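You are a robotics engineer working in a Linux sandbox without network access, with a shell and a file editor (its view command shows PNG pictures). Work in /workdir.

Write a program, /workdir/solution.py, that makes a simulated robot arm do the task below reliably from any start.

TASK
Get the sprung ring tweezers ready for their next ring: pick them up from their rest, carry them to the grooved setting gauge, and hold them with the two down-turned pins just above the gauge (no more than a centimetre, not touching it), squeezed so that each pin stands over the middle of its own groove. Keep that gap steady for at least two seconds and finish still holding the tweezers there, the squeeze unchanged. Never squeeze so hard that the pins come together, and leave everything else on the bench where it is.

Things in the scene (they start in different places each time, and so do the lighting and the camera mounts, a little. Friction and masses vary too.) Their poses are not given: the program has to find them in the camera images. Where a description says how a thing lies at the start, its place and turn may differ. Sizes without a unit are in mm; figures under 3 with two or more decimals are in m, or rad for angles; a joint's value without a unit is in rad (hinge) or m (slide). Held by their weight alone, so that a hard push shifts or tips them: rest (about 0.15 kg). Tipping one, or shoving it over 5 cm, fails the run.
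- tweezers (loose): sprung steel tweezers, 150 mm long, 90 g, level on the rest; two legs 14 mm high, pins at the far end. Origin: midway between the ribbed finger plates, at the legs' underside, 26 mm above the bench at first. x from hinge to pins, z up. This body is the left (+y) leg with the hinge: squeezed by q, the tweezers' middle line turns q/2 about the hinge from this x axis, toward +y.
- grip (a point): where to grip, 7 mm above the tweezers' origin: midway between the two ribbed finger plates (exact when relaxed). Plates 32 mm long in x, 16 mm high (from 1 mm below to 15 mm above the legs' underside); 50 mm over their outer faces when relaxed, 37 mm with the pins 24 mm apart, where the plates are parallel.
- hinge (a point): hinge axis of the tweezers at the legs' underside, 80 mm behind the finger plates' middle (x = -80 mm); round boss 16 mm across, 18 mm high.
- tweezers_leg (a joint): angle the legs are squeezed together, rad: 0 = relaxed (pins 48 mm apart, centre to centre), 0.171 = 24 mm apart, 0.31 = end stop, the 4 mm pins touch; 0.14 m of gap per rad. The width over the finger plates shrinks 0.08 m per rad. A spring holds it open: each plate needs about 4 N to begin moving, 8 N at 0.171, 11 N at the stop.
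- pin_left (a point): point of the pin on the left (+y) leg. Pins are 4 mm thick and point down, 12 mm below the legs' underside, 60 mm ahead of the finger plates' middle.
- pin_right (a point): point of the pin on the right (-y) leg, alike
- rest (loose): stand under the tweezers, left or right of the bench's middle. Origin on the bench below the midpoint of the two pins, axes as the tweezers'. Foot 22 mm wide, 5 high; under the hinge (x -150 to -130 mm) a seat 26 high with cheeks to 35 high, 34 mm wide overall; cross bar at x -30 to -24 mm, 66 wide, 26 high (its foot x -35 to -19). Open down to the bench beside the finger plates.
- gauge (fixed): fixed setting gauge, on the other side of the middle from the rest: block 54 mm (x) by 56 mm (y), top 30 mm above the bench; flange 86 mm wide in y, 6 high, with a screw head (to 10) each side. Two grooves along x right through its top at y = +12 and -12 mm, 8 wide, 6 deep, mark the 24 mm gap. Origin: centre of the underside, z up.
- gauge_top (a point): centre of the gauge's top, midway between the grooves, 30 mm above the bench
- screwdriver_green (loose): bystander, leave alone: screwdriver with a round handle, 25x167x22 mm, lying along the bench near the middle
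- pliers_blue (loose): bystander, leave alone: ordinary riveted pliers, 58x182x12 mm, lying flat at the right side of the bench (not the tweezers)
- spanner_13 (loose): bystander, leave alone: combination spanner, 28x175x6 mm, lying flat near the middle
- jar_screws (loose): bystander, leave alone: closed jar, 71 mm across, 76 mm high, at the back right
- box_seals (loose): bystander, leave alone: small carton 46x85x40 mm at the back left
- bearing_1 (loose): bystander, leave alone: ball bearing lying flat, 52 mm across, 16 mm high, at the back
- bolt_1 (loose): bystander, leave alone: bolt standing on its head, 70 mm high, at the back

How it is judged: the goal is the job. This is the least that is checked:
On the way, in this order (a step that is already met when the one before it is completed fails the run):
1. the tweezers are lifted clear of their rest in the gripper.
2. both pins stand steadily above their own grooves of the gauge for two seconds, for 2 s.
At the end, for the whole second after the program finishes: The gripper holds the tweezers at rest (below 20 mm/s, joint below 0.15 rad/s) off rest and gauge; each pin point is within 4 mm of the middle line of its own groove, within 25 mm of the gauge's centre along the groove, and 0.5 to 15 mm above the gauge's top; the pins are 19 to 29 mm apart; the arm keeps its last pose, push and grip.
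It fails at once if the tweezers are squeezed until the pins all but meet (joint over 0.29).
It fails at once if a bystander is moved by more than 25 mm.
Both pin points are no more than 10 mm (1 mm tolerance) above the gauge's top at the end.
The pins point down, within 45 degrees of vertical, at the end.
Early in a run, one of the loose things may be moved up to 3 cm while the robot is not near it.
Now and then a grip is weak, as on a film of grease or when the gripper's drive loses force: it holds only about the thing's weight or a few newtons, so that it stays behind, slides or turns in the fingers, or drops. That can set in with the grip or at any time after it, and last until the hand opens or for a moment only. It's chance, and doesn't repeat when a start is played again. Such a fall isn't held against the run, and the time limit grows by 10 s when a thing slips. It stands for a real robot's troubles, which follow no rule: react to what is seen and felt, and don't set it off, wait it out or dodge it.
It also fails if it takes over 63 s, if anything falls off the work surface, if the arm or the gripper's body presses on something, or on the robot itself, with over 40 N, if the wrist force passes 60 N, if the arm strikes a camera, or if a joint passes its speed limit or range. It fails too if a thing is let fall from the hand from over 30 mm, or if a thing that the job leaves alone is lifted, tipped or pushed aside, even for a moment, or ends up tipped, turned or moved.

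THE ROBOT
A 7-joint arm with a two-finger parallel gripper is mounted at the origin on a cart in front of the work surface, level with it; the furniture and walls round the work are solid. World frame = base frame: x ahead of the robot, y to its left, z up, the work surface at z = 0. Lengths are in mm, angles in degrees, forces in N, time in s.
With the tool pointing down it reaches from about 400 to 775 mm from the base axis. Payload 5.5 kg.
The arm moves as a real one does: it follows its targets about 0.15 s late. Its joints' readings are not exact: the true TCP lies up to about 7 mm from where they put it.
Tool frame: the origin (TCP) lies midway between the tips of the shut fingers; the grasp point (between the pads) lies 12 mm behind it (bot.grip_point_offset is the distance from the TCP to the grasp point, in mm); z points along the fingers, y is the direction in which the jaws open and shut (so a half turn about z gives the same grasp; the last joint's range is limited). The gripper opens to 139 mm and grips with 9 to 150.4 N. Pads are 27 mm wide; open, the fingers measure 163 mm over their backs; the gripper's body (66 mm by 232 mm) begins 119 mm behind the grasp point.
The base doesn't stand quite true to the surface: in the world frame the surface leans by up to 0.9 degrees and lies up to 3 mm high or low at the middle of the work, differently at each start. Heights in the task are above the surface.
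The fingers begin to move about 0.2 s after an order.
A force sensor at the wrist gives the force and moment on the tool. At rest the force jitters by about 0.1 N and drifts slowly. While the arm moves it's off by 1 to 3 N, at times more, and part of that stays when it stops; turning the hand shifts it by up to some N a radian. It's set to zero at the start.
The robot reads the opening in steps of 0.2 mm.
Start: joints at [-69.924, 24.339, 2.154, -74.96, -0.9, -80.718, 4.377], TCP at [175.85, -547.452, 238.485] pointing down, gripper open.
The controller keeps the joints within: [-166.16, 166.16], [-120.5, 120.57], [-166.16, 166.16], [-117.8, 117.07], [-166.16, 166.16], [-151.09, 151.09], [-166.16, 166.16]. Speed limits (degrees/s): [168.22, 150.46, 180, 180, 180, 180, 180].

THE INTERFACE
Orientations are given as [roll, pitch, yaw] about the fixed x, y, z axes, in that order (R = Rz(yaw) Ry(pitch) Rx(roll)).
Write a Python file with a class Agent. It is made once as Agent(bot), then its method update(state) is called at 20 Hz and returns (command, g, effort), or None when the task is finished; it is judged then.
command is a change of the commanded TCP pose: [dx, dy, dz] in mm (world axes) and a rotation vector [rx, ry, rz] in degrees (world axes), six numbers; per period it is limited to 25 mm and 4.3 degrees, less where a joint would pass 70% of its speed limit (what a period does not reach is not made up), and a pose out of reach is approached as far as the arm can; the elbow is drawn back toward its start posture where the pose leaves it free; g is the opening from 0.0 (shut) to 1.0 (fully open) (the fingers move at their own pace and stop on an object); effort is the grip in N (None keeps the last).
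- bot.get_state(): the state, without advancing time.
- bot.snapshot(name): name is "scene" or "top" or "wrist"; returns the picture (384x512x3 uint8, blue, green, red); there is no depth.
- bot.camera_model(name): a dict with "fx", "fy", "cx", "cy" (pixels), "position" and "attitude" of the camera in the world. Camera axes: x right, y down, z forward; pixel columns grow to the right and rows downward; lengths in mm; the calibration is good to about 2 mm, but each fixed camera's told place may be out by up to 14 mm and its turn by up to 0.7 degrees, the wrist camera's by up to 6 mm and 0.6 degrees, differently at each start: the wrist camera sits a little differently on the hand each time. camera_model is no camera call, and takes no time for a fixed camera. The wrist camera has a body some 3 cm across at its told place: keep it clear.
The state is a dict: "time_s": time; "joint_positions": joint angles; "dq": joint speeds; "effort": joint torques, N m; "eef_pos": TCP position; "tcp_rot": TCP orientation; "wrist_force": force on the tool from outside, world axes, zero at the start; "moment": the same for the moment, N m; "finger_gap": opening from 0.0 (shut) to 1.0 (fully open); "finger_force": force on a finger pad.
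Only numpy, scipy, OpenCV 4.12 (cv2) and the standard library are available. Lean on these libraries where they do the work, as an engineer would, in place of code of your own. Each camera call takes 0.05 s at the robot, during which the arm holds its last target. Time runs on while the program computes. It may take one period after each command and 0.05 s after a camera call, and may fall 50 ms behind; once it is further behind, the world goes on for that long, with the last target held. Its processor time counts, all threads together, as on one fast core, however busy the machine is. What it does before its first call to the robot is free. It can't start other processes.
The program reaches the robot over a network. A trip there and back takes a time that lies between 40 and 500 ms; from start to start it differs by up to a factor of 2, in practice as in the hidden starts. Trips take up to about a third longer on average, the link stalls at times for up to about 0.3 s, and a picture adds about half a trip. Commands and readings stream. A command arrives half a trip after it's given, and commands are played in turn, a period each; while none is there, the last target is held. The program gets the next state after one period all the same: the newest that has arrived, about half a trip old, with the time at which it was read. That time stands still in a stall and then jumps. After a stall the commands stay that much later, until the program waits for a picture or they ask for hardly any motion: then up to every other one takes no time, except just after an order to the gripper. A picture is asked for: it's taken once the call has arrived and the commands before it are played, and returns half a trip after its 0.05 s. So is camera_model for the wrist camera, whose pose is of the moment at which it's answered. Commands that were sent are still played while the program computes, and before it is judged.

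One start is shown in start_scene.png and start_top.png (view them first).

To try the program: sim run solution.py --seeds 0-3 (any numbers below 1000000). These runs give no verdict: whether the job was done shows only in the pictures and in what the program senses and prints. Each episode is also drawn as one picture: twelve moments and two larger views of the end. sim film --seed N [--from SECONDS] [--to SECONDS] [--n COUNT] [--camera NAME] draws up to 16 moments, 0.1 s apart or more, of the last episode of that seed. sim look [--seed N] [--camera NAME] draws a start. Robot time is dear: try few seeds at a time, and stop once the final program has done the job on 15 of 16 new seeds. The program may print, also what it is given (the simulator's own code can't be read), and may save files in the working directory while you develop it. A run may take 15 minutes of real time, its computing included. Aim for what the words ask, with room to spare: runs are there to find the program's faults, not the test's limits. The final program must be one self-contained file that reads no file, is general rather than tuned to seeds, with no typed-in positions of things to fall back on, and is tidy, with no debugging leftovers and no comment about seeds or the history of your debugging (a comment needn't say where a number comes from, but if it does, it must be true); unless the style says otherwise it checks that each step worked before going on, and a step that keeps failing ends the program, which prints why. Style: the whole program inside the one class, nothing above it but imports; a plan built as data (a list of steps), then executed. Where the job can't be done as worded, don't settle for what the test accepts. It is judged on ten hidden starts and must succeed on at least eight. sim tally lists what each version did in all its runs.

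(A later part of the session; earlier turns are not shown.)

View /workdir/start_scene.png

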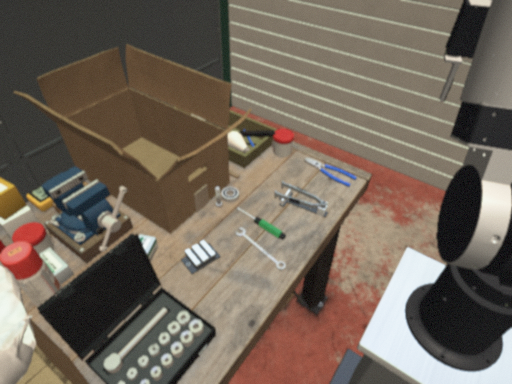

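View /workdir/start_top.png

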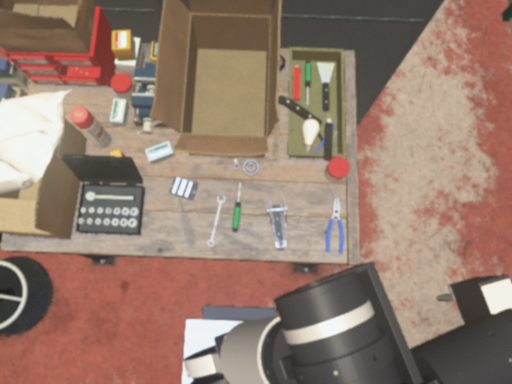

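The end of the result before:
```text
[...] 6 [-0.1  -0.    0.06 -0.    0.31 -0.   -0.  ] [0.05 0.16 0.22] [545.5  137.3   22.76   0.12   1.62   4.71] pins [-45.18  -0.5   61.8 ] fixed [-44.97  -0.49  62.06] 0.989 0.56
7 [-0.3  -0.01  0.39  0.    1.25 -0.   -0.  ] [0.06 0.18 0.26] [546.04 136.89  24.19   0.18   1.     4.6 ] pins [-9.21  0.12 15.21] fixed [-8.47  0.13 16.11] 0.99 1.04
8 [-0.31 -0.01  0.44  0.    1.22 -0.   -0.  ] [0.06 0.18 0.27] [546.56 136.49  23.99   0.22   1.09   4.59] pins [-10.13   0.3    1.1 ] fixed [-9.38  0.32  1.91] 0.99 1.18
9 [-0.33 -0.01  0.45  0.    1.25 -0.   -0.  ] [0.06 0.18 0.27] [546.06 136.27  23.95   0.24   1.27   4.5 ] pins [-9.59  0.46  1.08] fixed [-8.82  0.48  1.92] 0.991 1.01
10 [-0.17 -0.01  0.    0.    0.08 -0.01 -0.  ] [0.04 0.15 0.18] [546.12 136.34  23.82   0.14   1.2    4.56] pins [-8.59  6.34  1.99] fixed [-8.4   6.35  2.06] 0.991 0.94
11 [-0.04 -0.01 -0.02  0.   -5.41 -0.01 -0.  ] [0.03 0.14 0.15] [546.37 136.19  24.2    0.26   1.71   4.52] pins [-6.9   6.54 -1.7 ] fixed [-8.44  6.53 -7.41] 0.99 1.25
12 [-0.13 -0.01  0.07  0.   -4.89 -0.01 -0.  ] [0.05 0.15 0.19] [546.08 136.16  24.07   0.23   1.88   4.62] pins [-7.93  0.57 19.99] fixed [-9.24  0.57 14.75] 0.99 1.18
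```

```bash
cd /workdir; cat > solution.py <<'E'
from collections import Counter
from types import SimpleNamespace

import cv2
import numpy as np
from scipy.spatial.transform import Rotation
from scipy.special import expit


class Agent:
    """Picks the ring tweezers off their rest and holds them, squeezed, just above the gauge.

    Things are found by drawing a simple solid model over the picture and adjusting its pose
    until the two agree. At the gauge, pins and grooves are measured in the same wrist picture,
    so the errors of the arm and of the camera mount cancel.

    Poses are 4x4 matrices, in mm and degrees. The "hand" frame is the tool frame turned over:
    origin at the TCP, x toward the camera, z up. The tweezers' frame lies on their middle line,
    at the legs' underside between the finger plates. The rest's frame is that of tweezers lying
    on it; the gauge's frame is at the centre of its top.
    """

    class Failed(Exception):
        """A step did not do what it should."""

    PERIOD = 0.05
    MAX_TRIES = 4
    FLIP = np.diag([1.0, -1.0, -1.0, 1.0])
    WORK_AREA = ((360, 650), (-380, 380))
    # The big carton's flap overhangs the back of the work area at the wrist camera's height.
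    CAMERA_MAX_X, FLAP_Y = 568, (-85, 230)
    TRAVEL_Z = 100          # fingertips and pins pass over the tallest bystander

    FULL_OPENING, OPEN, SQUEEZED = 139.0, 68.0, 37.0
    EFFORT = 15.0
    GRIP_DEPTH = 3.0        # fingertips below the legs' underside
    SET_ANGLE = 0.171       # the legs' angle with the pins 24 mm apart
    HINGE, BAR, PLATES, PINS = (-80, 0, 0), (33, 0, 0), (0, 0, 7), (60, 0, -12)
    CLEARANCE = 5.0         # pin points above the gauge
    HOLD_TIME = 2.6

    # Surfaces of the models, and their usual colours as multiples of the bench's colour.
    STEEL, STEEL_SIDE, BLACK, BRIGHT, BRIGHT_SIDE, DARK, DARK_SIDE, GROOVE, FINGER = range(9)
    COLOURS = np.outer([1.0, 0.6, 0.22, 1.15, 0.65, 0.6, 0.45, 0.6, 0.62], [1.42, 1.14, 1.02]).astype(np.float32)
    GAMMA = 2.2

    def __init__(self, bot):
        self.bot = bot
        # name, action, and the step to go back to when it fails
        self.plan = [
            ("survey", self.survey, "survey"),
            ("find", self.find_tweezers, "find"),
            ("reach", self.reach, "find"),
            ("squeeze", self.squeeze, "find"),
            ("lift", self.lift, "find"),
            ("carry", self.carry, "find"),
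            ("lower", self.lower, "find"),
            ("hold", self.hold, "find"),
        ]
        self.rest_model, self.gauge_model = self.rest_solids(), self.gauge_solids()
        self.rest = self.gauge = self.tweezers = None   # poses in the world
        self.held = None                                # the tweezers' pose in the hand
        self.gap_error = 0.0                            # pin gap seen less pin gap expected from the opening
        self.disturbed = False                          # the tweezers may have left their rest
        self.calibrated = False
        self.opening = self.OPEN
        self.state = bot.get_state()
        self.goal = self.hand()
        self.lens, camera = self.read_camera("wrist")
        self.mount = np.linalg.inv(self.hand()) @ camera
        self.commands = self.execute()

    def update(self, state):
        self.state = state
        command = next(self.commands, None)
        return None if command is None else (command, self.opening / self.FULL_OPENING, self.EFFORT)

    def execute(self):
        names = [name for name, _, _ in self.plan]
        failures, index = Counter(), 0
        while index < len(self.plan):
            name, action, resume = self.plan[index]
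            try:
                yield from action()
                index += 1
            except self.Failed as why:
                failures[name] += 1
                print(f"{self.state['time_s']:.1f} s: step '{name}' failed: {why}")
                if failures[name] == self.MAX_TRIES:
                    print(f"Giving up: step '{name}' keeps failing.")
                    return
                yield from self.let_go()
                index = names.index(resume)

    # ------------------------------------------------------------------ steps

    def survey(self):
        """Rough places of the rest and the gauge, from the top camera."""
        yield from self.wait(1)
        lens, camera = self.read_camera("top")
        view = self.make_view(self.bot.snapshot("top"), lens, camera)
        yaws = range(-45, 46, 5)
        rest_score, self.rest = self.search(view, self.rest_model + self.tweezers_solids(), self.WORK_AREA, 26, yaws, 3)
        gauge_score, self.gauge = self.search(view, self.gauge_model, self.WORK_AREA, 30, yaws, 3)
        self.require(rest_score > 0.5, "no tweezers in the top picture")
        self.require(gauge_score > 0.5, "no gauge in the top picture")
        self.tweezers = self.rest

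    def find_tweezers(self):
        """Look at the whole tweezers from close by."""
        yield from self.look_from(self.tweezers)
        view = yield from self.picture()
        if not self.calibrated:
            view = self.calibrate(view)
        if self.disturbed:
            self.locate_loose(view)
            return
        solids = self.rest_model + self.tweezers_solids()
        yaws = self.yaw(self.rest) + np.arange(-24, 25, 3)
        _, guess = self.search(view, solids, self.around(self.rest, 70), 26, yaws, 2)
        self.rest, match = self.locate(view, solids, guess, (10, 10, 10, 1.5, 1.5, 5))
        self.tweezers = self.rest
        self.require(match > 0.75, "the tweezers are not where the top camera saw them")

    def reach(self):
        """Check the tweezers from just above, then bring the open fingers down beside the plates."""
        above = self.pose((0, 0, 35)) @ self.grasp_pose()
        yield from self.move(self.at_height(above, max(above[2, 3], 85)))
        yield from self.move(above)
        view = yield from self.picture()
        on_rest = not self.disturbed
        seen, match = self.locate(view, self.rest_model * on_rest + self.tweezers_solids(), self.tweezers,
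                                  (3, 3, 1, 0.3, 0.3, 1), self.props() * (not on_rest))
        self.require(match > 0.5 and self.distance(seen, self.tweezers) < 8, "the tweezers have moved")
        self.tweezers = seen
        self.rest = seen if on_rest else self.rest
        yield from self.move(self.grasp_pose(), speed=50, max_force=12)

    def squeeze(self):
        """Close to the width that sets the pins 24 mm apart, and see how the tweezers sit."""
        self.disturbed = True
        for self.opening in np.linspace(self.OPEN, self.SQUEEZED, 16):
            yield from self.wait(1)
        yield from self.wait(24, until=lambda: self.gap() < self.SQUEEZED + 0.6)
        view = yield from self.picture()
        self.require(self.holding(), "nothing between the fingers")
        guess = np.linalg.inv(view.hand) @ self.tweezers
        guess[1, 3] = 0
        angle, props = self.leg_angle(), self.props()

        def scene(x):
            held = guess @ self.pose((x[0], x[1], 0), (0, 0, x[2]))
            return [self.placed(self.pose((x[4], x[5], 0)), props),
                    self.placed(view.hand @ held, self.tweezers_solids(angle - x[3] / 140))]

        x, match = self.fit(view, scene, (3, 1, 1.5, 1, 2, 2))
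        self.held, self.gap_error = guess @ self.pose((x[0], x[1], 0), (0, 0, x[2])), x[3]
        self.require(match[1] > 0.5, "the tweezers do not sit between the fingers")
        self.require_set_gap()

    def lift(self):
        """Raise the tweezers a little and check that they came along before going higher."""
        yield from self.move(self.pose((0, 0, 22)) @ self.goal, speed=60, carrying=True)
        yield from self.check_grip()
        yield from self.move(self.at_height(self.goal, self.TRAVEL_Z), carrying=True)

    def carry(self):
        """Stop short of the gauge, where the camera sees all of it, and measure its pose."""
        back = self.gauge @ self.pose((-45, 0, 0)) @ np.linalg.inv(self.gauge)
        yield from self.move(self.at_height(back @ self.hold_pose(0), self.TRAVEL_Z), carrying=True)
        view = yield from self.check_grip()
        tweezers = self.placed(view.hand @ self.held, self.tweezers_solids(self.leg_angle()))
        view.hidden |= self.cover(view.hidden.shape, view.lens, self.placed(np.linalg.inv(view.camera), tweezers), 3)
        yaws = self.yaw(self.gauge) + np.arange(-9, 10, 3)
        _, guess = self.search(view, self.gauge_model, self.around(self.gauge, 45), 30, yaws, 2)
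        gauge, match = self.locate(view, self.gauge_model, guess, (10, 10, 10, 1.5, 1.5, 5))
        self.require(match > 0.8, "the gauge is not where the top camera saw it")
        self.gauge = gauge

    def lower(self):
        """Come down in two stages, measuring pins and gauge in between."""
        yield from self.move(self.hold_pose(self.CLEARANCE + 14), speed=120, carrying=True, max_force=12)
        yield from self.check_grip(at_gauge=True)
        yield from self.move(self.hold_pose(self.CLEARANCE), speed=40, carrying=True, max_force=12)

    def hold(self):
        """Keep still and keep watching; the time starts anew after any correction."""
        since, corrections = None, 0
        while True:
            view = yield from self.check_grip(at_gauge=True, settle=6 if since is None else 1)
            along, across, height = self.apply(np.linalg.inv(self.gauge) @ view.hand @ self.held, self.PINS)
            if abs(along) > 18 or abs(across) > 1.0 or abs(height - self.CLEARANCE) > 1.5:
                since, corrections = None, corrections + 1
                self.require(corrections < 4, "the pins do not stay in place")
                yield from self.move(self.hold_pose(self.CLEARANCE), speed=40, carrying=True, max_force=12)
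            elif since is None:
                since = view.time
            elif view.time - since > self.HOLD_TIME:
                print(f"Holding: pins {self.pin_gap():.1f} mm apart, {height:.1f} mm above the gauge, "
                      f"{across:+.1f} mm across and {along:+.1f} mm along the grooves.")
                return

    # --------------------------------------------------------------- recovery

    def let_go(self):
        """Leave the hand open, empty and above everything, laying down what it still holds."""
        yield from self.picture()
        if self.held is not None:
            self.tweezers = self.hand() @ self.held
            if self.holding():
                yield from self.put_back()
        self.held = None
        if self.opening < self.OPEN:
            for self.opening in np.linspace(self.opening, self.OPEN, 12):
                yield from self.wait(1)
            yield from self.wait(30, until=lambda: self.gap() > self.OPEN - 3)
        yield from self.move(self.at_height(self.goal, max(self.goal[2, 3], self.TRAVEL_Z)), speed=150)

    def put_back(self):
        """Lay the tweezers on their rest. If they hang askew, their low end lands first and they pivot on it."""
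        pitch = self.pitch(self.held)
        hand_pitch = np.clip(-pitch, 0, 10)
        tilt = pitch + hand_pitch
        pivot = np.array(self.HINGE if tilt < 0 else self.BAR)
        turn = self.pose(rpy=(0, hand_pitch, self.yaw(self.rest) - self.yaw(self.held)))
        path = []
        for angle in np.linspace(tilt, 0, 2 + int(abs(tilt) / 15)):
            plates = self.apply(self.rest @ self.pose(pivot, (0, angle, 0)), self.PLATES - pivot)
            path.append(self.pose(plates - self.apply(turn @ self.held, self.PLATES)) @ turn)
        try:
            if np.linalg.norm((self.goal - path[0])[:2, 3]) > 15 or self.goal[2, 3] < path[0][2, 3]:
                height = self.TRAVEL_Z + 80 * abs(np.sin(np.radians(pitch)))
                yield from self.move(self.at_height(self.goal, height), carrying=True)
                yield from self.move(self.at_height(path[0], height), carrying=True)
            yield from self.move(self.pose((0, 0, 15)) @ path[0], speed=120, carrying=True)
            for pose in path:
                yield from self.move(self.pose((0, 0, 1)) @ pose, speed=40, max_force=12)
        except self.Failed as why:
            print(f"Laying the tweezers down was cut short: {why}")
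        yield from self.wait(6)
        self.tweezers = self.goal @ self.held

    def locate_loose(self, view):
        """Find tweezers that may lie on the rest, on the bench or across something."""
        solids, props = self.tweezers_solids(), self.props()
        yaws = self.yaw(self.tweezers) + np.arange(-60, 61, 4)
        found = [self.search(view, solids, self.around(self.tweezers, 100), z, yaws, 2) for z in (3, 15, 27)]
        guesses = [guess for _, guess in sorted(found, key=lambda pair: -pair[0])]
        if self.distance(self.tweezers, self.rest) < 50:
            guesses.insert(0, self.rest)
        best = None, 0
        for guess in guesses:
            best = max(best, self.locate(view, solids, guess, (10, 10, 15, 5, 8, 5), props), key=lambda pair: pair[1])
            if best[1] > 0.8:
                break
        self.require(best[1] > 0.5, "the tweezers are lost from sight")
        self.tweezers = best[0]

    # ------------------------------------------------------------- hand poses

    def look_from(self, target):
        """Move to where the camera sees both ends of tweezers lying at the target."""
        level = self.pose((*target[:2, 3], self.TRAVEL_Z), (0, 0, self.yaw(target)))
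        yield from self.move(self.clear_of_flap(lambda s: level @ self.pose((-65 - 30 * s, 0, 0), (0, 8, 0))))

    def grasp_pose(self):
        roll = Rotation.from_matrix(self.tweezers[:3, :3]).as_euler("xyz", degrees=True)[0]
        plates = self.pose(self.apply(self.tweezers, self.PLATES), (0, 0, self.yaw(self.tweezers)))
        tips = self.pose((0, 0, -self.PLATES[2] - self.GRIP_DEPTH))
        return self.clear_of_flap(lambda s: plates @ self.pose(rpy=(roll, -8 * s, 0)) @ tips)

    def hold_pose(self, height):
        """The hand's pose that puts the pins at this height over the grooves, the tweezers level if there is room."""
        hand = self.pose(-np.array(self.PINS)) @ np.linalg.inv(self.held)
        return self.clear_of_flap(lambda s: self.gauge @ self.pose((-min(12 * s, 14), 0, height), (0, -6 * s, 0)) @ hand)

    def clear_of_flap(self, pose_for):
        """The first pose, of a family that draws back as s grows, that keeps the camera off the flap."""
        for s in np.arange(0, 2, 0.05):
            x, y, _ = (pose_for(s) @ self.mount)[:3, 3]
            if x < self.CAMERA_MAX_X or not self.FLAP_Y[0] < y < self.FLAP_Y[1]:
                break
        return pose_for(s)

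    # ---------------------------------------------------------------- motion

    def move(self, target, speed=250, carrying=False, max_force=None):
        """Straight, eased move; stops if the tweezers are lost or the hand meets resistance."""
        shift = target[:3, 3] - self.goal[:3, 3]
        turn = Rotation.from_matrix(target[:3, :3] @ self.goal[:3, :3].T).as_rotvec(degrees=True)
        duration = 1.5 * max(np.linalg.norm(shift) / speed, np.linalg.norm(turn) / 45, 0.2)
        u = np.linspace(0, 1, int(duration / self.PERIOD) + 2)
        force = np.array(self.state["wrist_force"])
        for share in np.diff(u * u * (3 - 2 * u)):
            self.require(not carrying or self.holding(), "the tweezers slipped out of the fingers")
            self.require(max_force is None or np.linalg.norm(self.state["wrist_force"] - force) < max_force,
                         "the hand ran into something")
            self.goal[:3, 3] += share * shift
            self.goal[:3, :3] = Rotation.from_rotvec(share * turn, degrees=True).as_matrix() @ self.goal[:3, :3]
            yield share * np.concatenate([shift, turn])

    def wait(self, periods, until=lambda: False):
        for _ in range(periods):
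            if until():
                return
            yield np.zeros(6)

    # --------------------------------------------------------------- sensing

    def require(self, condition, complaint):
        if not condition:
            raise self.Failed(complaint)

    def hand(self):
        return self.pose(self.state["eef_pos"], self.state["tcp_rot"]) @ self.FLIP

    def gap(self):
        return self.state["finger_gap"] * self.FULL_OPENING

    def holding(self):
        return self.state["finger_force"] > 0.3 or self.gap() > self.SQUEEZED + 3

    def leg_angle(self):
        """The pads bear on the plates with their front edges, 93.5 mm from the hinge."""
        return max(self.SET_ANGLE - (self.gap() - self.SQUEEZED) / 93.5 - self.gap_error / 140, 0)

    def pin_gap(self):
        return 24 + 140 * (self.SET_ANGLE - self.leg_angle())

    def require_set_gap(self):
        self.require(abs(self.pin_gap() - 24) < 2.5, f"the pins are {self.pin_gap():.1f} mm apart")

    def props(self):
        return self.placed(self.rest, self.rest_model)

    def check_grip(self, at_gauge=False, settle=7):
        """Measure how the tweezers sit in the fingers now, and with them the gauge if it is below."""
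        view = yield from self.picture(settle)
        self.require(self.holding(), "the tweezers slipped out of the fingers")
        solids, before = self.tweezers_solids(self.leg_angle()), self.held
        below, model = (self.gauge, self.gauge_model) if at_gauge else (self.rest, self.rest_model)
        if self.distance(view.hand, below) > 130:
            model = []

        def slid(x):
            return before @ self.pose((x[0], 0, x[1] + self.PLATES[2]), (0, x[2], 0)) @ self.pose(-np.array(self.PLATES))

        def moved(x):
            return below @ self.pose(x[3:6], (0, 0, x[6]))

        def scene(x):
            return [self.placed(moved(x), model), self.placed(view.hand @ slid(x), solids)]

        x, match = self.fit(view, scene, (3, 3, 5, 3, 3, 3, 1), scales=(1,))
        if match[1] < 0.75:
            trials = [self.fit(view, lambda y: scene((*y, *x[3:])), (8, 8, 90), (2,), (0, -3, pitch))
                      for pitch in (-75, -55, -35, -18, 0, 18, 35)]
            start = max(trials, key=lambda trial: trial[1][1])[0]
            x, match = self.fit(view, scene, (8, 8, 90, 3, 3, 3, 1), (1,), (*start, *x[3:]))
        self.require(match[1] > 0.5, "the tweezers cannot be made out in the fingers")
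        self.held = slid(x)
        forward, _, up = self.apply(self.held, self.PLATES)
        self.require(abs(forward) < 10 and up > 3 and -8 < self.pitch(self.held) < 12,
                     "the tweezers slipped in the fingers")
        self.require_set_gap()
        if at_gauge:
            self.require(match[0] > 0.8, "the gauge cannot be made out")
            self.gauge = moved(x)
        return view

    # --------------------------------------------------------------- cameras

    def read_camera(self, name):
        model = self.bot.camera_model(name)
        lens = np.array([[model["fx"], 0, model["cx"]], [0, model["fy"], model["cy"]], [0, 0, 1]])
        return lens, self.pose(model["position"], model["attitude"])

    def picture(self, settle=7):
        """A wrist picture, taken once the arm has come to rest."""
        yield from self.wait(settle)
        image = self.bot.snapshot("wrist")
        self.state = self.bot.get_state()
        if self.distance(self.hand(), self.goal) > 5:
            self.goal = self.hand()
        return self.wrist_view(image, self.hand())

    def wrist_view(self, image, hand):
        to_camera = np.linalg.inv(self.mount)
        hidden = self.cover(image.shape, self.lens, self.placed(to_camera, self.finger_solids()), 3)
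        hidden[self.finger_root_row():] = True
        view = self.make_view(image, self.lens, hand @ self.mount, hidden)
        view.raw, view.hand, view.time = image, hand, self.state["time_s"]
        return view

    def finger_root_row(self):
        return int(self.project(self.lens, self.apply(np.linalg.inv(self.mount), [(14, 0, 72)]))[0, 1])

    def make_view(self, image, lens, camera, hidden=None):
        """A picture with its colours divided by the bench's, which takes out the lighting."""
        hidden = np.zeros(image.shape[:2], bool) if hidden is None else hidden
        bench = self.placed(np.linalg.inv(camera), [self.box(*self.WORK_AREA[0], *self.WORK_AREA[1], 0, 0, None, None)])
        bench = self.cover(image.shape, lens, bench, 0) & ~hidden
        wood = np.median(image[bench if bench.any() else ~hidden], axis=0)
        return SimpleNamespace(image=(image / wood).astype(np.float32), lens=lens, camera=camera, hidden=hidden)

    def calibrate(self, view):
        """Correct the wrist camera's place on the hand by where it sees the fingers."""
        fingers = self.finger_solids()
        view.hidden[:] = False
        view.hidden[self.finger_root_row() - 12:] = True
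        x, match = self.fit(view, lambda x: [self.placed(view.hand @ self.pose(x), fingers)], (5, 5, 5), (4, 2, 1))
        self.require(match[0] > 0.8 and np.linalg.norm(x) < 15, "the fingers cannot be made out")
        self.mount = self.pose(-x) @ self.mount
        self.calibrated = True
        return self.wrist_view(view.raw, view.hand)

    # --------------------------------------------------------- model matching

    def search(self, view, solids, area, z, yaws, step):
        """Score and pose of the best match of the solids' plan view, in the picture laid flat at height z."""
        reach = int(max(np.hypot(*verts[:, :2].T).max() for verts, _, _ in solids) / step) + 4
        xs, ys = (np.arange(low - reach * step, high + reach * step, step) for low, high in area)
        x, y = np.meshgrid(xs, ys)
        height = z + 8 * (solids is not self.gauge_model)
        points = self.apply(np.linalg.inv(view.camera), np.column_stack([x.ravel(), y.ravel(), np.full(x.size, height)]))
        pixels = self.project(view.lens, points).reshape(*x.shape, 2).astype(np.float32)
        flat = cv2.remap((view.image - 1) * ~view.hidden[..., None], pixels, None, cv2.INTER_LINEAR)
        energy = (flat ** 2).sum(2) + 1e-3

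        far, shape = 1e5, (2 * reach + 1, 2 * reach + 1, 3)
        plan_lens = np.array([[far / step, 0, reach], [0, far / step, reach], [0, 0, 1]])
        solids = self.placed(self.pose((0, 0, far)), solids)
        template = self.paint(np.zeros(shape, np.float32), plan_lens, solids, self.COLOURS - 1)
        mask = self.cover(shape, plan_lens, solids, 3).astype(np.float32)
        matches = []
        for yaw in yaws:
            turn = cv2.getRotationMatrix2D((reach, reach), -float(yaw), 1)
            turned, window = (cv2.warpAffine(layer, turn, shape[:2]) for layer in (template, mask))
            norm = np.sqrt(cv2.matchTemplate(energy, window, cv2.TM_CCORR) * (turned ** 2).sum())
            _, score, _, (i, j) = cv2.minMaxLoc(cv2.matchTemplate(flat, turned, cv2.TM_CCORR) / norm)
            matches.append((score, xs[i + reach], ys[j + reach], yaw))
        score, x, y, yaw = max(matches)
        return score, self.pose((x, y, z), (0, 0, yaw))

    def locate(self, view, solids, guess, spread, backdrop=()):
        """Pose of one rigid thing, refined from a guess, and how well it matches."""
        x, match = self.fit(view, lambda x: [backdrop, self.placed(guess @ self.pose(x[:3], x[3:]), solids)], spread)
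        return guess @ self.pose(x[:3], x[3:]), match[1]

    def fit(self, view, scene, spread, scales=(2, 1), start=None):
        """Adjust x by robust Gauss-Newton steps until the drawing of scene(x) matches the picture.

        scene(x) is a list of things, bottom one first, each a list of solids in the world; spread
        is how far x is expected to be from zero. Returns x and, for each thing, the share of the
        contrast about it that drawing it explains.
        """
        spread = np.array(spread, float)
        x = np.zeros(len(spread)) if start is None else np.array(start, float)
        to_camera = np.linalg.inv(view.camera)
        surfaces = np.eye(len(self.COLOURS), dtype=np.float32)

        def seen(things):
            return self.placed(to_camera, [solid for thing in things for solid in thing])

        for scale in scales:
            region = self.cover(view.hidden.shape, view.lens, seen(scene(x)), 10 * scale) & ~view.hidden
            u, v, w, h = cv2.boundingRect(region.astype(np.uint8))
            if min(w, h) < 8 * scale:
                return x, [0.0] * len(scene(x))
            lens = (view.lens - [[0, 0, u], [0, 0, v], [0, 0, 0]]) / [[scale], [scale], [1]]
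            picture = view.image[v:v + h, u:u + w] ** self.GAMMA
            if scale > 1:
                picture = cv2.GaussianBlur(picture, (0, 0), scale)[::scale, ::scale]
            visible = ~view.hidden[v:v + h:scale, u:u + w:scale]
            trust = 3 if scale == 1 else 100
            for iteration in range(8):
                things = scene(x)
                solids = seen(things)
                near = self.cover(picture.shape, lens, solids, 3)
                use = near & visible
                free = (~near & visible).astype(np.float32)[..., None]
                ground = ((cv2.GaussianBlur(picture * free, (0, 0), 2.5) + 1e-3)
                          / (cv2.GaussianBlur(free, (0, 0), 2.5)[..., None] + 1e-3))
                share = self.paint(np.zeros((*use.shape, len(surfaces)), np.float32), lens, solids, surfaces)[use]
                target = picture[use] - (1 - share.sum(1, keepdims=True)) * ground[use]
                colours = np.linalg.solve(share.T @ share + trust * surfaces,
                                          share.T @ target + trust * self.COLOURS ** self.GAMMA)
                error = target - share @ colours
                if iteration % 2 == 0:
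                    drawn = [self.paint(ground.copy(), lens, seen(scene(x + dx)), colours)
                             for dx in 0.2 * np.eye(len(x) + 1, len(x), -1)]
                    slopes = (np.stack(drawn[1:], -1) - drawn[0][..., None]) / 0.2
                jacobian = slopes[use].reshape(-1, len(x))
                weight = np.repeat(1 / (1 + (error ** 2).mean(1) / (0.1 * scale) ** 2), 3) / 0.3 ** 2
                dx = np.linalg.solve(jacobian.T @ (jacobian * weight[:, None]) + np.diag(spread ** -2),
                                     jacobian.T @ (weight * error.ravel()) - x / spread ** 2)
                x += dx
                if np.abs(dx).max() < 0.08 * scale ** 2:
                    break

        match = []
        for index, thing in enumerate(things):
            about = self.cover(picture.shape, lens, seen([thing]), 2)[use]
            without = self.paint(ground.copy(), lens, seen(things[:index] + things[index + 1:]), colours)
            match.append(1 - ((error[about] ** 2).sum() + 1) / (((picture - without)[use][about] ** 2).sum() + 1))
        return x, match

    def paint(self, canvas, lens, solids, colours, blur=0.95):
        """Draw solids given in the camera's frame, in order, with edges as soft as the camera's."""
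        size = canvas.shape[1::-1]
        for verts, side, top in solids:
            pixels = self.project(lens, verts).astype(np.float32)
            u0, v0 = np.maximum(pixels.min(0) - 3, 0).astype(int)
            u1, v1 = np.minimum(pixels.max(0) + 5, size).astype(int)
            if u1 <= u0 or v1 <= v0:
                continue
            patch = canvas[v0:v1, u0:u1]
            for corners, surface in ((pixels, side), (pixels[:len(pixels) // 2], top)):
                if surface is None:
                    continue
                hull = cv2.convexHull(corners)[:, 0]
                edges = np.concatenate([hull[1:], hull[:1]]) - hull
                edges *= 1.7 / blur / (np.hypot(*edges.T)[:, None] + 1e-6)
                across = (hull[:, :1] - np.arange(u0, u1, dtype=np.float32)) * edges[:, 1:]
                down = (np.arange(v0, v1, dtype=np.float32) - hull[:, 1:]) * edges[:, :1]
                patch += expit((across[:, None] + down[..., None]).min(0))[..., None] * (colours[surface] - patch)
        return canvas

    def cover(self, shape, lens, solids, margin):
        """The pixels within a margin of solids given in the camera's frame."""
        mask = np.zeros(shape[:2], np.uint8)
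        for verts, _, _ in solids:
            cv2.fillConvexPoly(mask, cv2.convexHull(self.project(lens, verts).round().astype(np.int32)), 1)
        return cv2.dilate(mask, cv2.getStructuringElement(cv2.MORPH_ELLIPSE, (2 * margin + 1,) * 2)) > 0

    # ----------------------------------------------------------------- models
    # A solid is (vertices, side surface, top surface); the first half of the vertices is its top.

    def tweezers_solids(self, angle=0.0):
        bars = [[(3, 2.6), (30.8, 12.35), (28.8, 16.85), (3, 7.3)],
                [(28.7, 12.35), (121.6, 12.35), (121.6, 16.85), (28.7, 16.85)],
                [(120.6, 12.35), (140, 9.9), (140, 14.4), (120.6, 16.85)]]
        plate, head = (63.6, 95.6, 15.6, 18.3), (140, 12.2, 3.6)
        leg = [self.disc(140, 12.2, 2, -9, 0, self.BLACK, None),
               self.disc(*head, 0, 16.5, self.STEEL_SIDE, None),
               self.box(*plate, -1, 15, self.BLACK, None),
               *[self.prism(bar, 0, 14, self.STEEL_SIDE, None) for bar in bars],
               *[self.prism(bar, 14, 14, None, self.STEEL) for bar in bars],
               self.box(*plate, 15, 15, None, self.BLACK),
               self.disc(*head, 16.5, 16.5, None, self.STEEL)]
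        left = self.placed(self.pose(self.HINGE, (0, 0, np.degrees(self.SET_ANGLE - angle) / 2)), leg)
        right = self.placed(np.diag([1, -1, 1, 1]), left)
        return [self.disc(-80, 0, 8, 0, 14, self.STEEL_SIDE, None), *left, *right,
                self.disc(-80, 0, 7.6, 14, 18, self.STEEL_SIDE, self.STEEL),
                self.disc(-80, 0, 4.7, 19.3, 19.3, None, self.DARK)]

    def rest_solids(self):
        dark, bright = (self.DARK_SIDE, self.DARK), (self.BRIGHT_SIDE, self.BRIGHT)
        solids = [self.box(-150, -7.1, -10.7, 10.7, 0, 5, *dark),
                  self.box(-34.8, -19.2, -32.8, 32.8, 0, 5, *dark),
                  *[self.disc(x, 0, 3.8, 8, 8, None, self.STEEL) for x in (-55, -105)],
                  self.box(-29.8, -24.2, -32.8, 32.8, 5, 26, *bright),
                  self.box(-149.7, -130.3, -16.7, 16.7, 5, 26, *bright),
                  *[self.box(-149.7, -130.3, 13.2 * side, 16.7 * side, 26, 35, *bright) for side in (1, -1)]]
        return self.placed(self.pose((60, 0, -26)), solids)

    def gauge_solids(self):
        return [self.box(-27, 27, -43, 43, -30, -24, self.DARK_SIDE, self.DARK),
                *[self.disc(0, y, 5.2, -24, -20, self.STEEL_SIDE, self.STEEL) for y in (-36, 36)],
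                *[self.disc(0, y, 2.2, -20, -20, None, self.BLACK) for y in (-36, 36)],
                self.box(-27, 27, -28, 28, -24, -6, self.DARK_SIDE, self.GROOVE),
                *[self.box(-27, 27, y0, y1, -6, 0, self.BRIGHT_SIDE, self.BRIGHT)
                  for y0, y1 in ((-28, -16), (-8, 8), (16, 28))]]

    def finger_solids(self):
        y = self.gap() / 2
        front = np.array([(14.3, y + 3.2, 0), (14.3, y + 11.2, 0), (14.2, y + 14, 75), (14.2, y + 3.2, 75)])
        body = np.vstack([front, front * (-1, 1, 1)])
        left = [(body, self.FINGER, None), self.box(-13.5, 13.5, y, y + 3.2, 0, 75, self.BLACK, None),
                (body, None, self.FINGER)]
        return left + self.placed(np.diag([1, -1, 1, 1]), left)

    @staticmethod
    def prism(outline, z0, z1, side, top):
        return np.column_stack([np.vstack([outline, outline]), np.repeat([z1, z0], len(outline))]), side, top

    def box(self, x0, x1, y0, y1, *others):
        return self.prism([(x0, y0), (x1, y0), (x1, y1), (x0, y1)], *others)

    def disc(self, x, y, radius, *others):
        angles = np.arange(12) * np.pi / 6
        return self.prism(np.column_stack([x + radius * np.cos(angles), y + radius * np.sin(angles)]), *others)

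    # --------------------------------------------------------------- geometry

    @staticmethod
    def pose(position=(0, 0, 0), rpy=(0, 0, 0)):
        matrix = np.eye(4)
        matrix[:3, :3] = Rotation.from_euler("xyz", rpy, degrees=True).as_matrix()
        matrix[:3, 3] = position
        return matrix

    @staticmethod
    def apply(pose, points):
        return np.asarray(points, float) @ pose[:3, :3].T + pose[:3, 3]

    def placed(self, pose, solids):
        return [(self.apply(pose, verts), side, top) for verts, side, top in solids]

    @staticmethod
    def project(lens, points):
        return points[:, :2] / np.maximum(points[:, 2:], 20) * lens.diagonal()[:2] + lens[:2, 2]

    @staticmethod
    def yaw(pose):
        return np.degrees(np.arctan2(-pose[0, 1], pose[1, 1]))

    @staticmethod
    def pitch(pose):
        return np.degrees(np.arctan2(-pose[2, 0], pose[2, 2]))

    @staticmethod
    def distance(a, b):
        return np.linalg.norm(a[:3, 3] - b[:3, 3])

    def at_height(self, pose, z):
        return self.pose((0, 0, z - pose[2, 3])) @ pose

    @staticmethod
    def around(pose, radius):
        return [(centre - radius, centre + radius) for centre in pose[:2, 3]]
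E
cat > devtail.py <<'E'

import pickle,time,os
Base=Agent
np.set_printoptions(precision=2,suppress=True,linewidth=200)
def six(T): return np.r_[T[:3,3],Rotation.from_matrix(T[:3,:3]).as_euler('xyz',degrees=True)]
class Agent(Base):
    def __init__(s,bot):
        s.views=[];s.log=[];s.fits=[];s.faked=False;super().__init__(bot)
        s.tag='%d'%(abs(s.mount[0,3])*1e4%100000)+'_%d'%(time.time()%10000)
        s.plan=[(n,s.wrap(n,a),r) for n,a,r in s.plan]
    def wrap(s,n,a):
        def f():
            s.step=n
            if VERB: print('--',n,round(s.state['time_s'],1))
            yield from s.fake(n)
            yield from a()
        return f
    def fake(s,n):
        return; yield
    def update(s,st):
        s.log.append((getattr(s,'step',''),st));r=super().update(st)
        if r is None:
            print('tag',s.tag,'minmatch',[(n,np.round(m,2).tolist()) for n,m in s.fits][:14] if not VERB else '')
            pickle.dump((s.views,s.log),open(f'/workdir/d/{s.tag}.pkl','wb'))
        return r
    def picture(s,settle=7):
        v=yield from super().picture(settle)
        s.views.append(dict(step=s.step,raw=v.raw,**{k:np.copy(getattr(s,k)) if isinstance(getattr(s,k),np.ndarray) else getattr(s,k) for k in 'state mount lens rest gauge tweezers held gap_error'.split()}));return v
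    def fit(s,*a,**k):
        t=time.process_time();x,m=super().fit(*a,**k);s.fits.append((s.step[:2],m[-1]))
        if VERB: print('   fit',len(s.views)-1,x,np.array(m),round(time.process_time()-t,2))
        return x,m
    def search(s,*a,**k):
        t=time.process_time();x,m=super().search(*a,**k);s.fits.append(('S',x))
        if VERB: print('   search',round(x,2),six(m),round(time.process_time()-t,2))
        return x,m
    def execute(s):
        yield from super().execute()
        print('end t',round(s.state['time_s'],1),'rest',six(s.rest),'gauge',six(s.gauge),'held',None if s.held is None else six(s.held),'cam',(s.goal@s.mount)[:3,3])
        if TOUCH and s.held is not None and s.step=='hold':
            z0=s.state['eef_pos'][2];est=s.apply(np.linalg.inv(s.gauge)@s.hand()@s.held,s.PINS)
            side=s.gauge[:3,1]*7
            yield from s.move(s.pose(side)@s.goal,speed=20);yield from s.wait(8)
            f=[]
            for k in range(130):
                yield np.array([0,0,-.1,0,0,0]);f.append((s.state['eef_pos'][2],s.state['wrist_force'][2]))
                if k>12 and min(a[1] for a in f[-2:])-np.median([a[1] for a in f[-12:-4]])>0.7:break
            print('TOUCH true %.1f est %.1f'%(z0+side[2]-f[-2][0],est[2]))
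E
cat > mk.sh <<'E'
# usage: mk.sh out VERB TOUCH [extra]
cat solution.py > $1; echo "VERB=$2;TOUCH=$3" >> $1; cat devtail.py $4 >> $1
E
cat > t8.py <<'E'
import cv2,numpy as np
from solution import Agent
a=Agent.__new__(Agent);a.gauge_model=a.gauge_solids()
K=np.array([[412.5,0,245.6],[0,412.5,192.9],[0,0,1]]);C=a.pose([283.6,-3.5,1334],[-170.19,.05,-91.07])
for i in range(32):
    v=a.make_view(cv2.imread(f'tops/{i}.png'),K,C);o=[]
    for so,z in((a.rest_solids()+a.tweezers_solids(),26),(a.gauge_model,30)):
        s,p=a.search(v,so,a.WORK_AREA,z,range(-45,46,5),3)
        v2=a.make_view(cv2.imread(f'tops/{i}.png'),K,C);u=a.project(K,a.apply(np.linalg.inv(C)@p,[(0,0,0)]))[0].astype(int);v2.hidden[u[1]-28:u[1]+32,u[0]-16:u[0]+16]=1
        o+=[round(s,2),round(a.search(v2,so,a.WORK_AREA,z,range(-45,46,5),3)[0],2),p[:2,3],round(a.yaw(p))]
    print(i,*o)
E
OMP_NUM_THREADS=1 python3 t8.py; sh mk.sh dev.py 1 1; sim run dev.py --seeds 4,6
```

```text
0 0.72 0.58 [471. 109.] -25 0.85 0.47 [ 534. -170.] 10
1 0.79 0.56 [ 468. -134.] -15 0.89 0.46 [540. 151.] 5
2 0.75 0.58 [441. 205.] -20 0.89 0.46 [522. -83.] -20
3 0.79 0.58 [ 477. -227.] 5 0.87 0.46 [537.  64.] -15
4 0.74 0.57 [462. -92.] 15 0.81 0.46 [480. 250.] -15
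5 0.76 0.57 [ 453. -251.] -5 0.89 0.54 [480.  79.] 5
6 0.72 0.57 [498. 121.] 15 0.85 0.51 [ 552. -143.] -20
7 0.76 0.53 [ 462. -167.] -15 0.89 0.48 [546. 130.] 15
8 0.67 0.56 [ 477. -170.] 10 0.83 0.47 [492. 121.] -10
9 0.73 0.58 [ 414. -236.] 10 0.88 0.46 [507.  22.] 15
10 0.75 0.55 [492. 250.] -10 0.86 0.47 [552. -68.] 20
11 0.68 0.57 [453. -74.] -15 0.85 0.46 [489. 211.] -15
12 0.64 0.57 [447. 268.] -20 0.84 0.48 [ 465. -110.] 10
13 0.66 0.57 [ 450. -101.] -10 0.85 0.53 [564. 187.] -25
14 0.8 0.57 [486. -56.] 15 0.87 0.49 [561. 250.] 10
15 0.67 0.57 [441. 199.] -25 0.86 0.5 [ 459. -185.] -10
16 0.75 0.57 [ 459. -221.] -20 0.87 0.45 [519. 115.] -15
17 0.78 0.56 [513. 133.] -5 0.87 0.48 [ 531. -164.] 5
18 0.71 0.58 [ 444. -164.] -25 0.88 0.5 [483. 127.] 0
19 0.68 0.56 [447. -98.] -20 0.83 0.49 [513. 196.] 0
20 0.72 0.56 [ 450. -233.] 0 0.88 0.48 [501. 103.] 25
21 0.75 0.57 [477. 154.] -20 0.87 0.45 [ 516. -137.] -20
22 0.65 0.57 [ 456. -224.] 5 0.87 0.46 [519.  19.] 15
23 0.69 0.56 [456. 262.] -15 0.87 0.46 [525. -41.] -10
24 0.7 0.58 [480. 187.] 0 0.82 0.48 [ 570. -122.] -10
25 0.72 0.55 [480. 154.] -5 0.88 0.47 [ 549. -134.] 15
26 0.75 0.58 [510. 175.] 5 0.83 0.52 [573. -95.] -20
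27 0.7 0.55 [ 480. -113.] 15 0.87 0.45 [534. 220.] 10
28 0.72 0.56 [504. 211.] -20 0.85 0.46 [ 525. -161.] 25
29 0.62 0.57 [ 408. -119.] -5 0.85 0.49 [516. 190.] 5
30 0.71 0.57 [483.  94.] 0 0.86 0.51 [ 570. -170.] -20
31 0.69 0.56 [ 435. -206.] 10 0.89 0.45 [468. 109.] -5
seed 4: ran (24.34 s, 1.17 s of it while the program computed)
  peaks (forces smoothed over 0.04 s; joint_speed as a share of its limit): {'wrist_N': 3.82, 'joint_speed': 0.28}
  printed:
    -- survey 0.0
       search 0.75 [ 495. -101.   26.    0.    0.   10.] 0.27
       search 0.82 [531. 244.  30.   0.   0. -15.] 0.17
    -- find 0.1
       fit 0 [ 0.09 -0.53 -3.25] [0.99] 0.08
       search 0.77 [ 505. -103.   26.    0.    0.   13.] 0.12
       fit 0 [ 0.98  0.37 -1.42  0.44  1.57 -0.56] [0.   0.98] 0.27
    -- reach 4.2
       fit 1 [ 0.77 -1.67  1.48 -0.1  -0.33 -0.01] [0.   0.99] 0.26
    -- squeeze 6.9
       fit 2 [-2.23 -0.11  0.04 -0.49 -0.3  -0.03] [0.99 0.98] 0.4
    -- lift 8.7
       fit 3 [-0.13  0.21  0.38 -0.48  0.3  -0.31 -0.07] [0.99 0.99] 0.29
    -- carry 10.3
       fit 4 [ 0.02 -0.77 -0.09  0.    0.    0.    0.  ] [0.   0.98] 0.09
       search 0.84 [536. 241.  30.   0.   0. -15.] 0.03
       fit 4 [ 2.65 -0.25 -3.36 -0.5   1.04  1.12] [0.   0.99] 0.16
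    -- lower 13.2
       fit 5 [-0.26  0.59  1.28 -0.49  0.5   0.61  0.09] [0.99 0.97] 0.33
    -- hold 15.3
       fit 6 [-0.01  0.07  0.06  0.39 -0.58  0.77 -0.18] [0.99 0.98] 0.56
       fit 7 [-0.01  0.01 -0.01 -0.1   0.14 -0.31  0.03] [0.99 0.98] 0.21
       fit 8 [ 0.01 -0.   -0.03 -0.13  0.04 -0.02 -0.02] [0.99 0.98] 0.17
       fit 9 [-0.    0.02  0.04  0.   -0.01 -0.02  0.02] [0.99 0.98] 0.19
       fit 10 [ 0.    0.   -0.01  0.01  0.02 -0.02  0.  ] [0.99 0.98] 0.17
       fit 11 [ 0.   -0.01 -0.01  0.02 -0.    0.01  0.01] [0.99 0.98] 0.18
       fit 12 [-0.    0.01 -0.01  0.02 -0.01  0.    0.01] [0.99 0.98] 0.18
       fit 13 [-0.    0.    0.01  0.03  0.01 -0.04 -0.  ] [0.99 0.98] 0.17
       fit 14 [ 0.   -0.01  0.01 -0.01 -0.02 -0.02  0.01] [0.99 0.98] 0.17
       fit 15 [-0.02  0.03  0.07  0.1   0.16 -0.12 -0.05] [0.99 0.98] 0.28
       fit 16 [ 0.02 -0.04 -0.07 -0.12 -0.14  0.37  0.02] [0.99 0.98] 0.34
       fit 17 [ 0.   -0.01 -0.03 -0.03  0.02  0.06 -0.01] [0.99 0.98] 0.17
       fit 18 [ 0.    0.02  0.02 -0.   -0.03  0.08  0.01] [0.99 0.98] 0.19
    Holding: pins 23.8 mm apart, 4.3 mm above the gauge, +0.4 mm across and -0.3 mm along the grooves.
    end t 18.6 rest [ 507.03 -103.88   26.02    0.34    1.24   12.43] gauge [538.26 240.24  28.    -0.5    1.04 -13.94] held [-2.84 -0.11  3.16  0.01  2.86  0.05] cam [537.94 223.95 288.91]
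    TOUCH true 6.3 est 4.3
    tag 82097_8044 minmatch 
seed 6: ran (23.68 s, 0.91 s of it while the program computed)
  peaks (forces smoothed over 0.04 s; joint_speed as a share of its limit): {'wrist_N': 3.8, 'joint_speed': 0.23}
  printed:
    -- survey 0.0
       search 0.74 [507. 112.  26.   0.   0.  20.] 0.22
       search 0.87 [ 576. -161.   30.    0.    0.  -20.] 0.18
    -- find 0.1
       fit 0 [-1.92 -2.07  5.47] [0.99] 0.08
       search 0.75 [507. 116.  26.   0.   0.  20.] 0.16
       fit 0 [-0.09  0.48 -1.26  0.67  1.44 -1.3 ] [0.   0.98] 0.32
    -- reach 5.4
       fit 1 [ 1.22 -0.77  1.37 -0.05 -0.04  0.01] [0.   0.99] 0.18
    -- squeeze 8.0
       fit 2 [-2.59 -0.09  0.   -0.45 -0.5  -0.3 ] [0.99 0.99] 0.3
    -- lift 9.7
       fit 3 [-0.13  0.34  0.57 -0.93  0.14 -1.29 -0.14] [0.99 0.99] 0.38
    -- carry 11.4
       fit 4 [0.07 0.48 0.23 0.   0.   0.   0.  ] [0.   0.93] 0.12
       search 0.86 [ 575. -154.   30.    0.    0.  -20.] 0.03
       fit 4 [ 0.21  0.14 -3.7   0.02  1.44  1.4 ] [0.   0.99] 0.16
    -- lower 13.5
       fit 5 [-0.13 -0.03  0.29 -0.2  -0.31  0.25 -0.07] [0.99 0.96] 0.19
    -- hold 15.7
       fit 6 [-0.03 -0.04 -0.21  0.14 -0.11 -0.55 -0.01] [0.99 0.98] 0.55
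       fit 7 [-0.01  0.04  0.05  0.16  0.04  0.11  0.05] [0.99 0.98] 0.22
       fit 8 [ 0.   -0.   -0.01  0.03 -0.06  0.2   0.03] [0.99 0.98] 0.2
       fit 9 [ 0.    0.01 -0.01  0.02  0.01 -0.01  0.01] [0.99 0.98] 0.18
       fit 10 [ 0.   -0.01 -0.   -0.   -0.03  0.07  0.01] [0.99 0.98] 0.18
       fit 11 [ 0.   -0.    0.01  0.01  0.   -0.01  0.  ] [0.99 0.98] 0.17
       fit 12 [ 0.   -0.01 -0.03 -0.01  0.   -0.02  0.  ] [0.99 0.98] 0.24
       fit 13 [ 0.    0.02 -0.    0.02  0.01 -0.02  0.  ] [0.99 0.98] 0.17
       fit 14 [ 0.01 -0.03 -0.03 -0.02  0.    0.01 -0.  ] [0.99 0.98] 0.21
       fit 15 [-0.   -0.    0.02  0.   -0.03  0.07 -0.  ] [0.99 0.98] 0.18
       fit 16 [-0.    0.02  0.04 -0.01 -0.01 -0.    0.  ] [0.99 0.98] 0.18
    Holding: pins 23.8 mm apart, 5.3 mm above the gauge, +0.1 mm across and -0.4 mm along the grooves.
    end t 18.7 rest [508.19 116.07  26.06   0.62   1.4   18.71] gauge [ 575.23 -154.45   26.39    0.02    1.44  -18.59] held [-3.41 -0.08  4.04  0.01  5.92 -0.03] cam [ 564.77 -168.65  281.9 ]
    TOUCH true 4.5 est 5.3
    tag 82200_8044 minmatch 
seed 4 drawn, picture: /workdir/pics/film_6_4.png
seed 6 drawn, picture: /workdir/pics/film_6_6.png
2 run
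```

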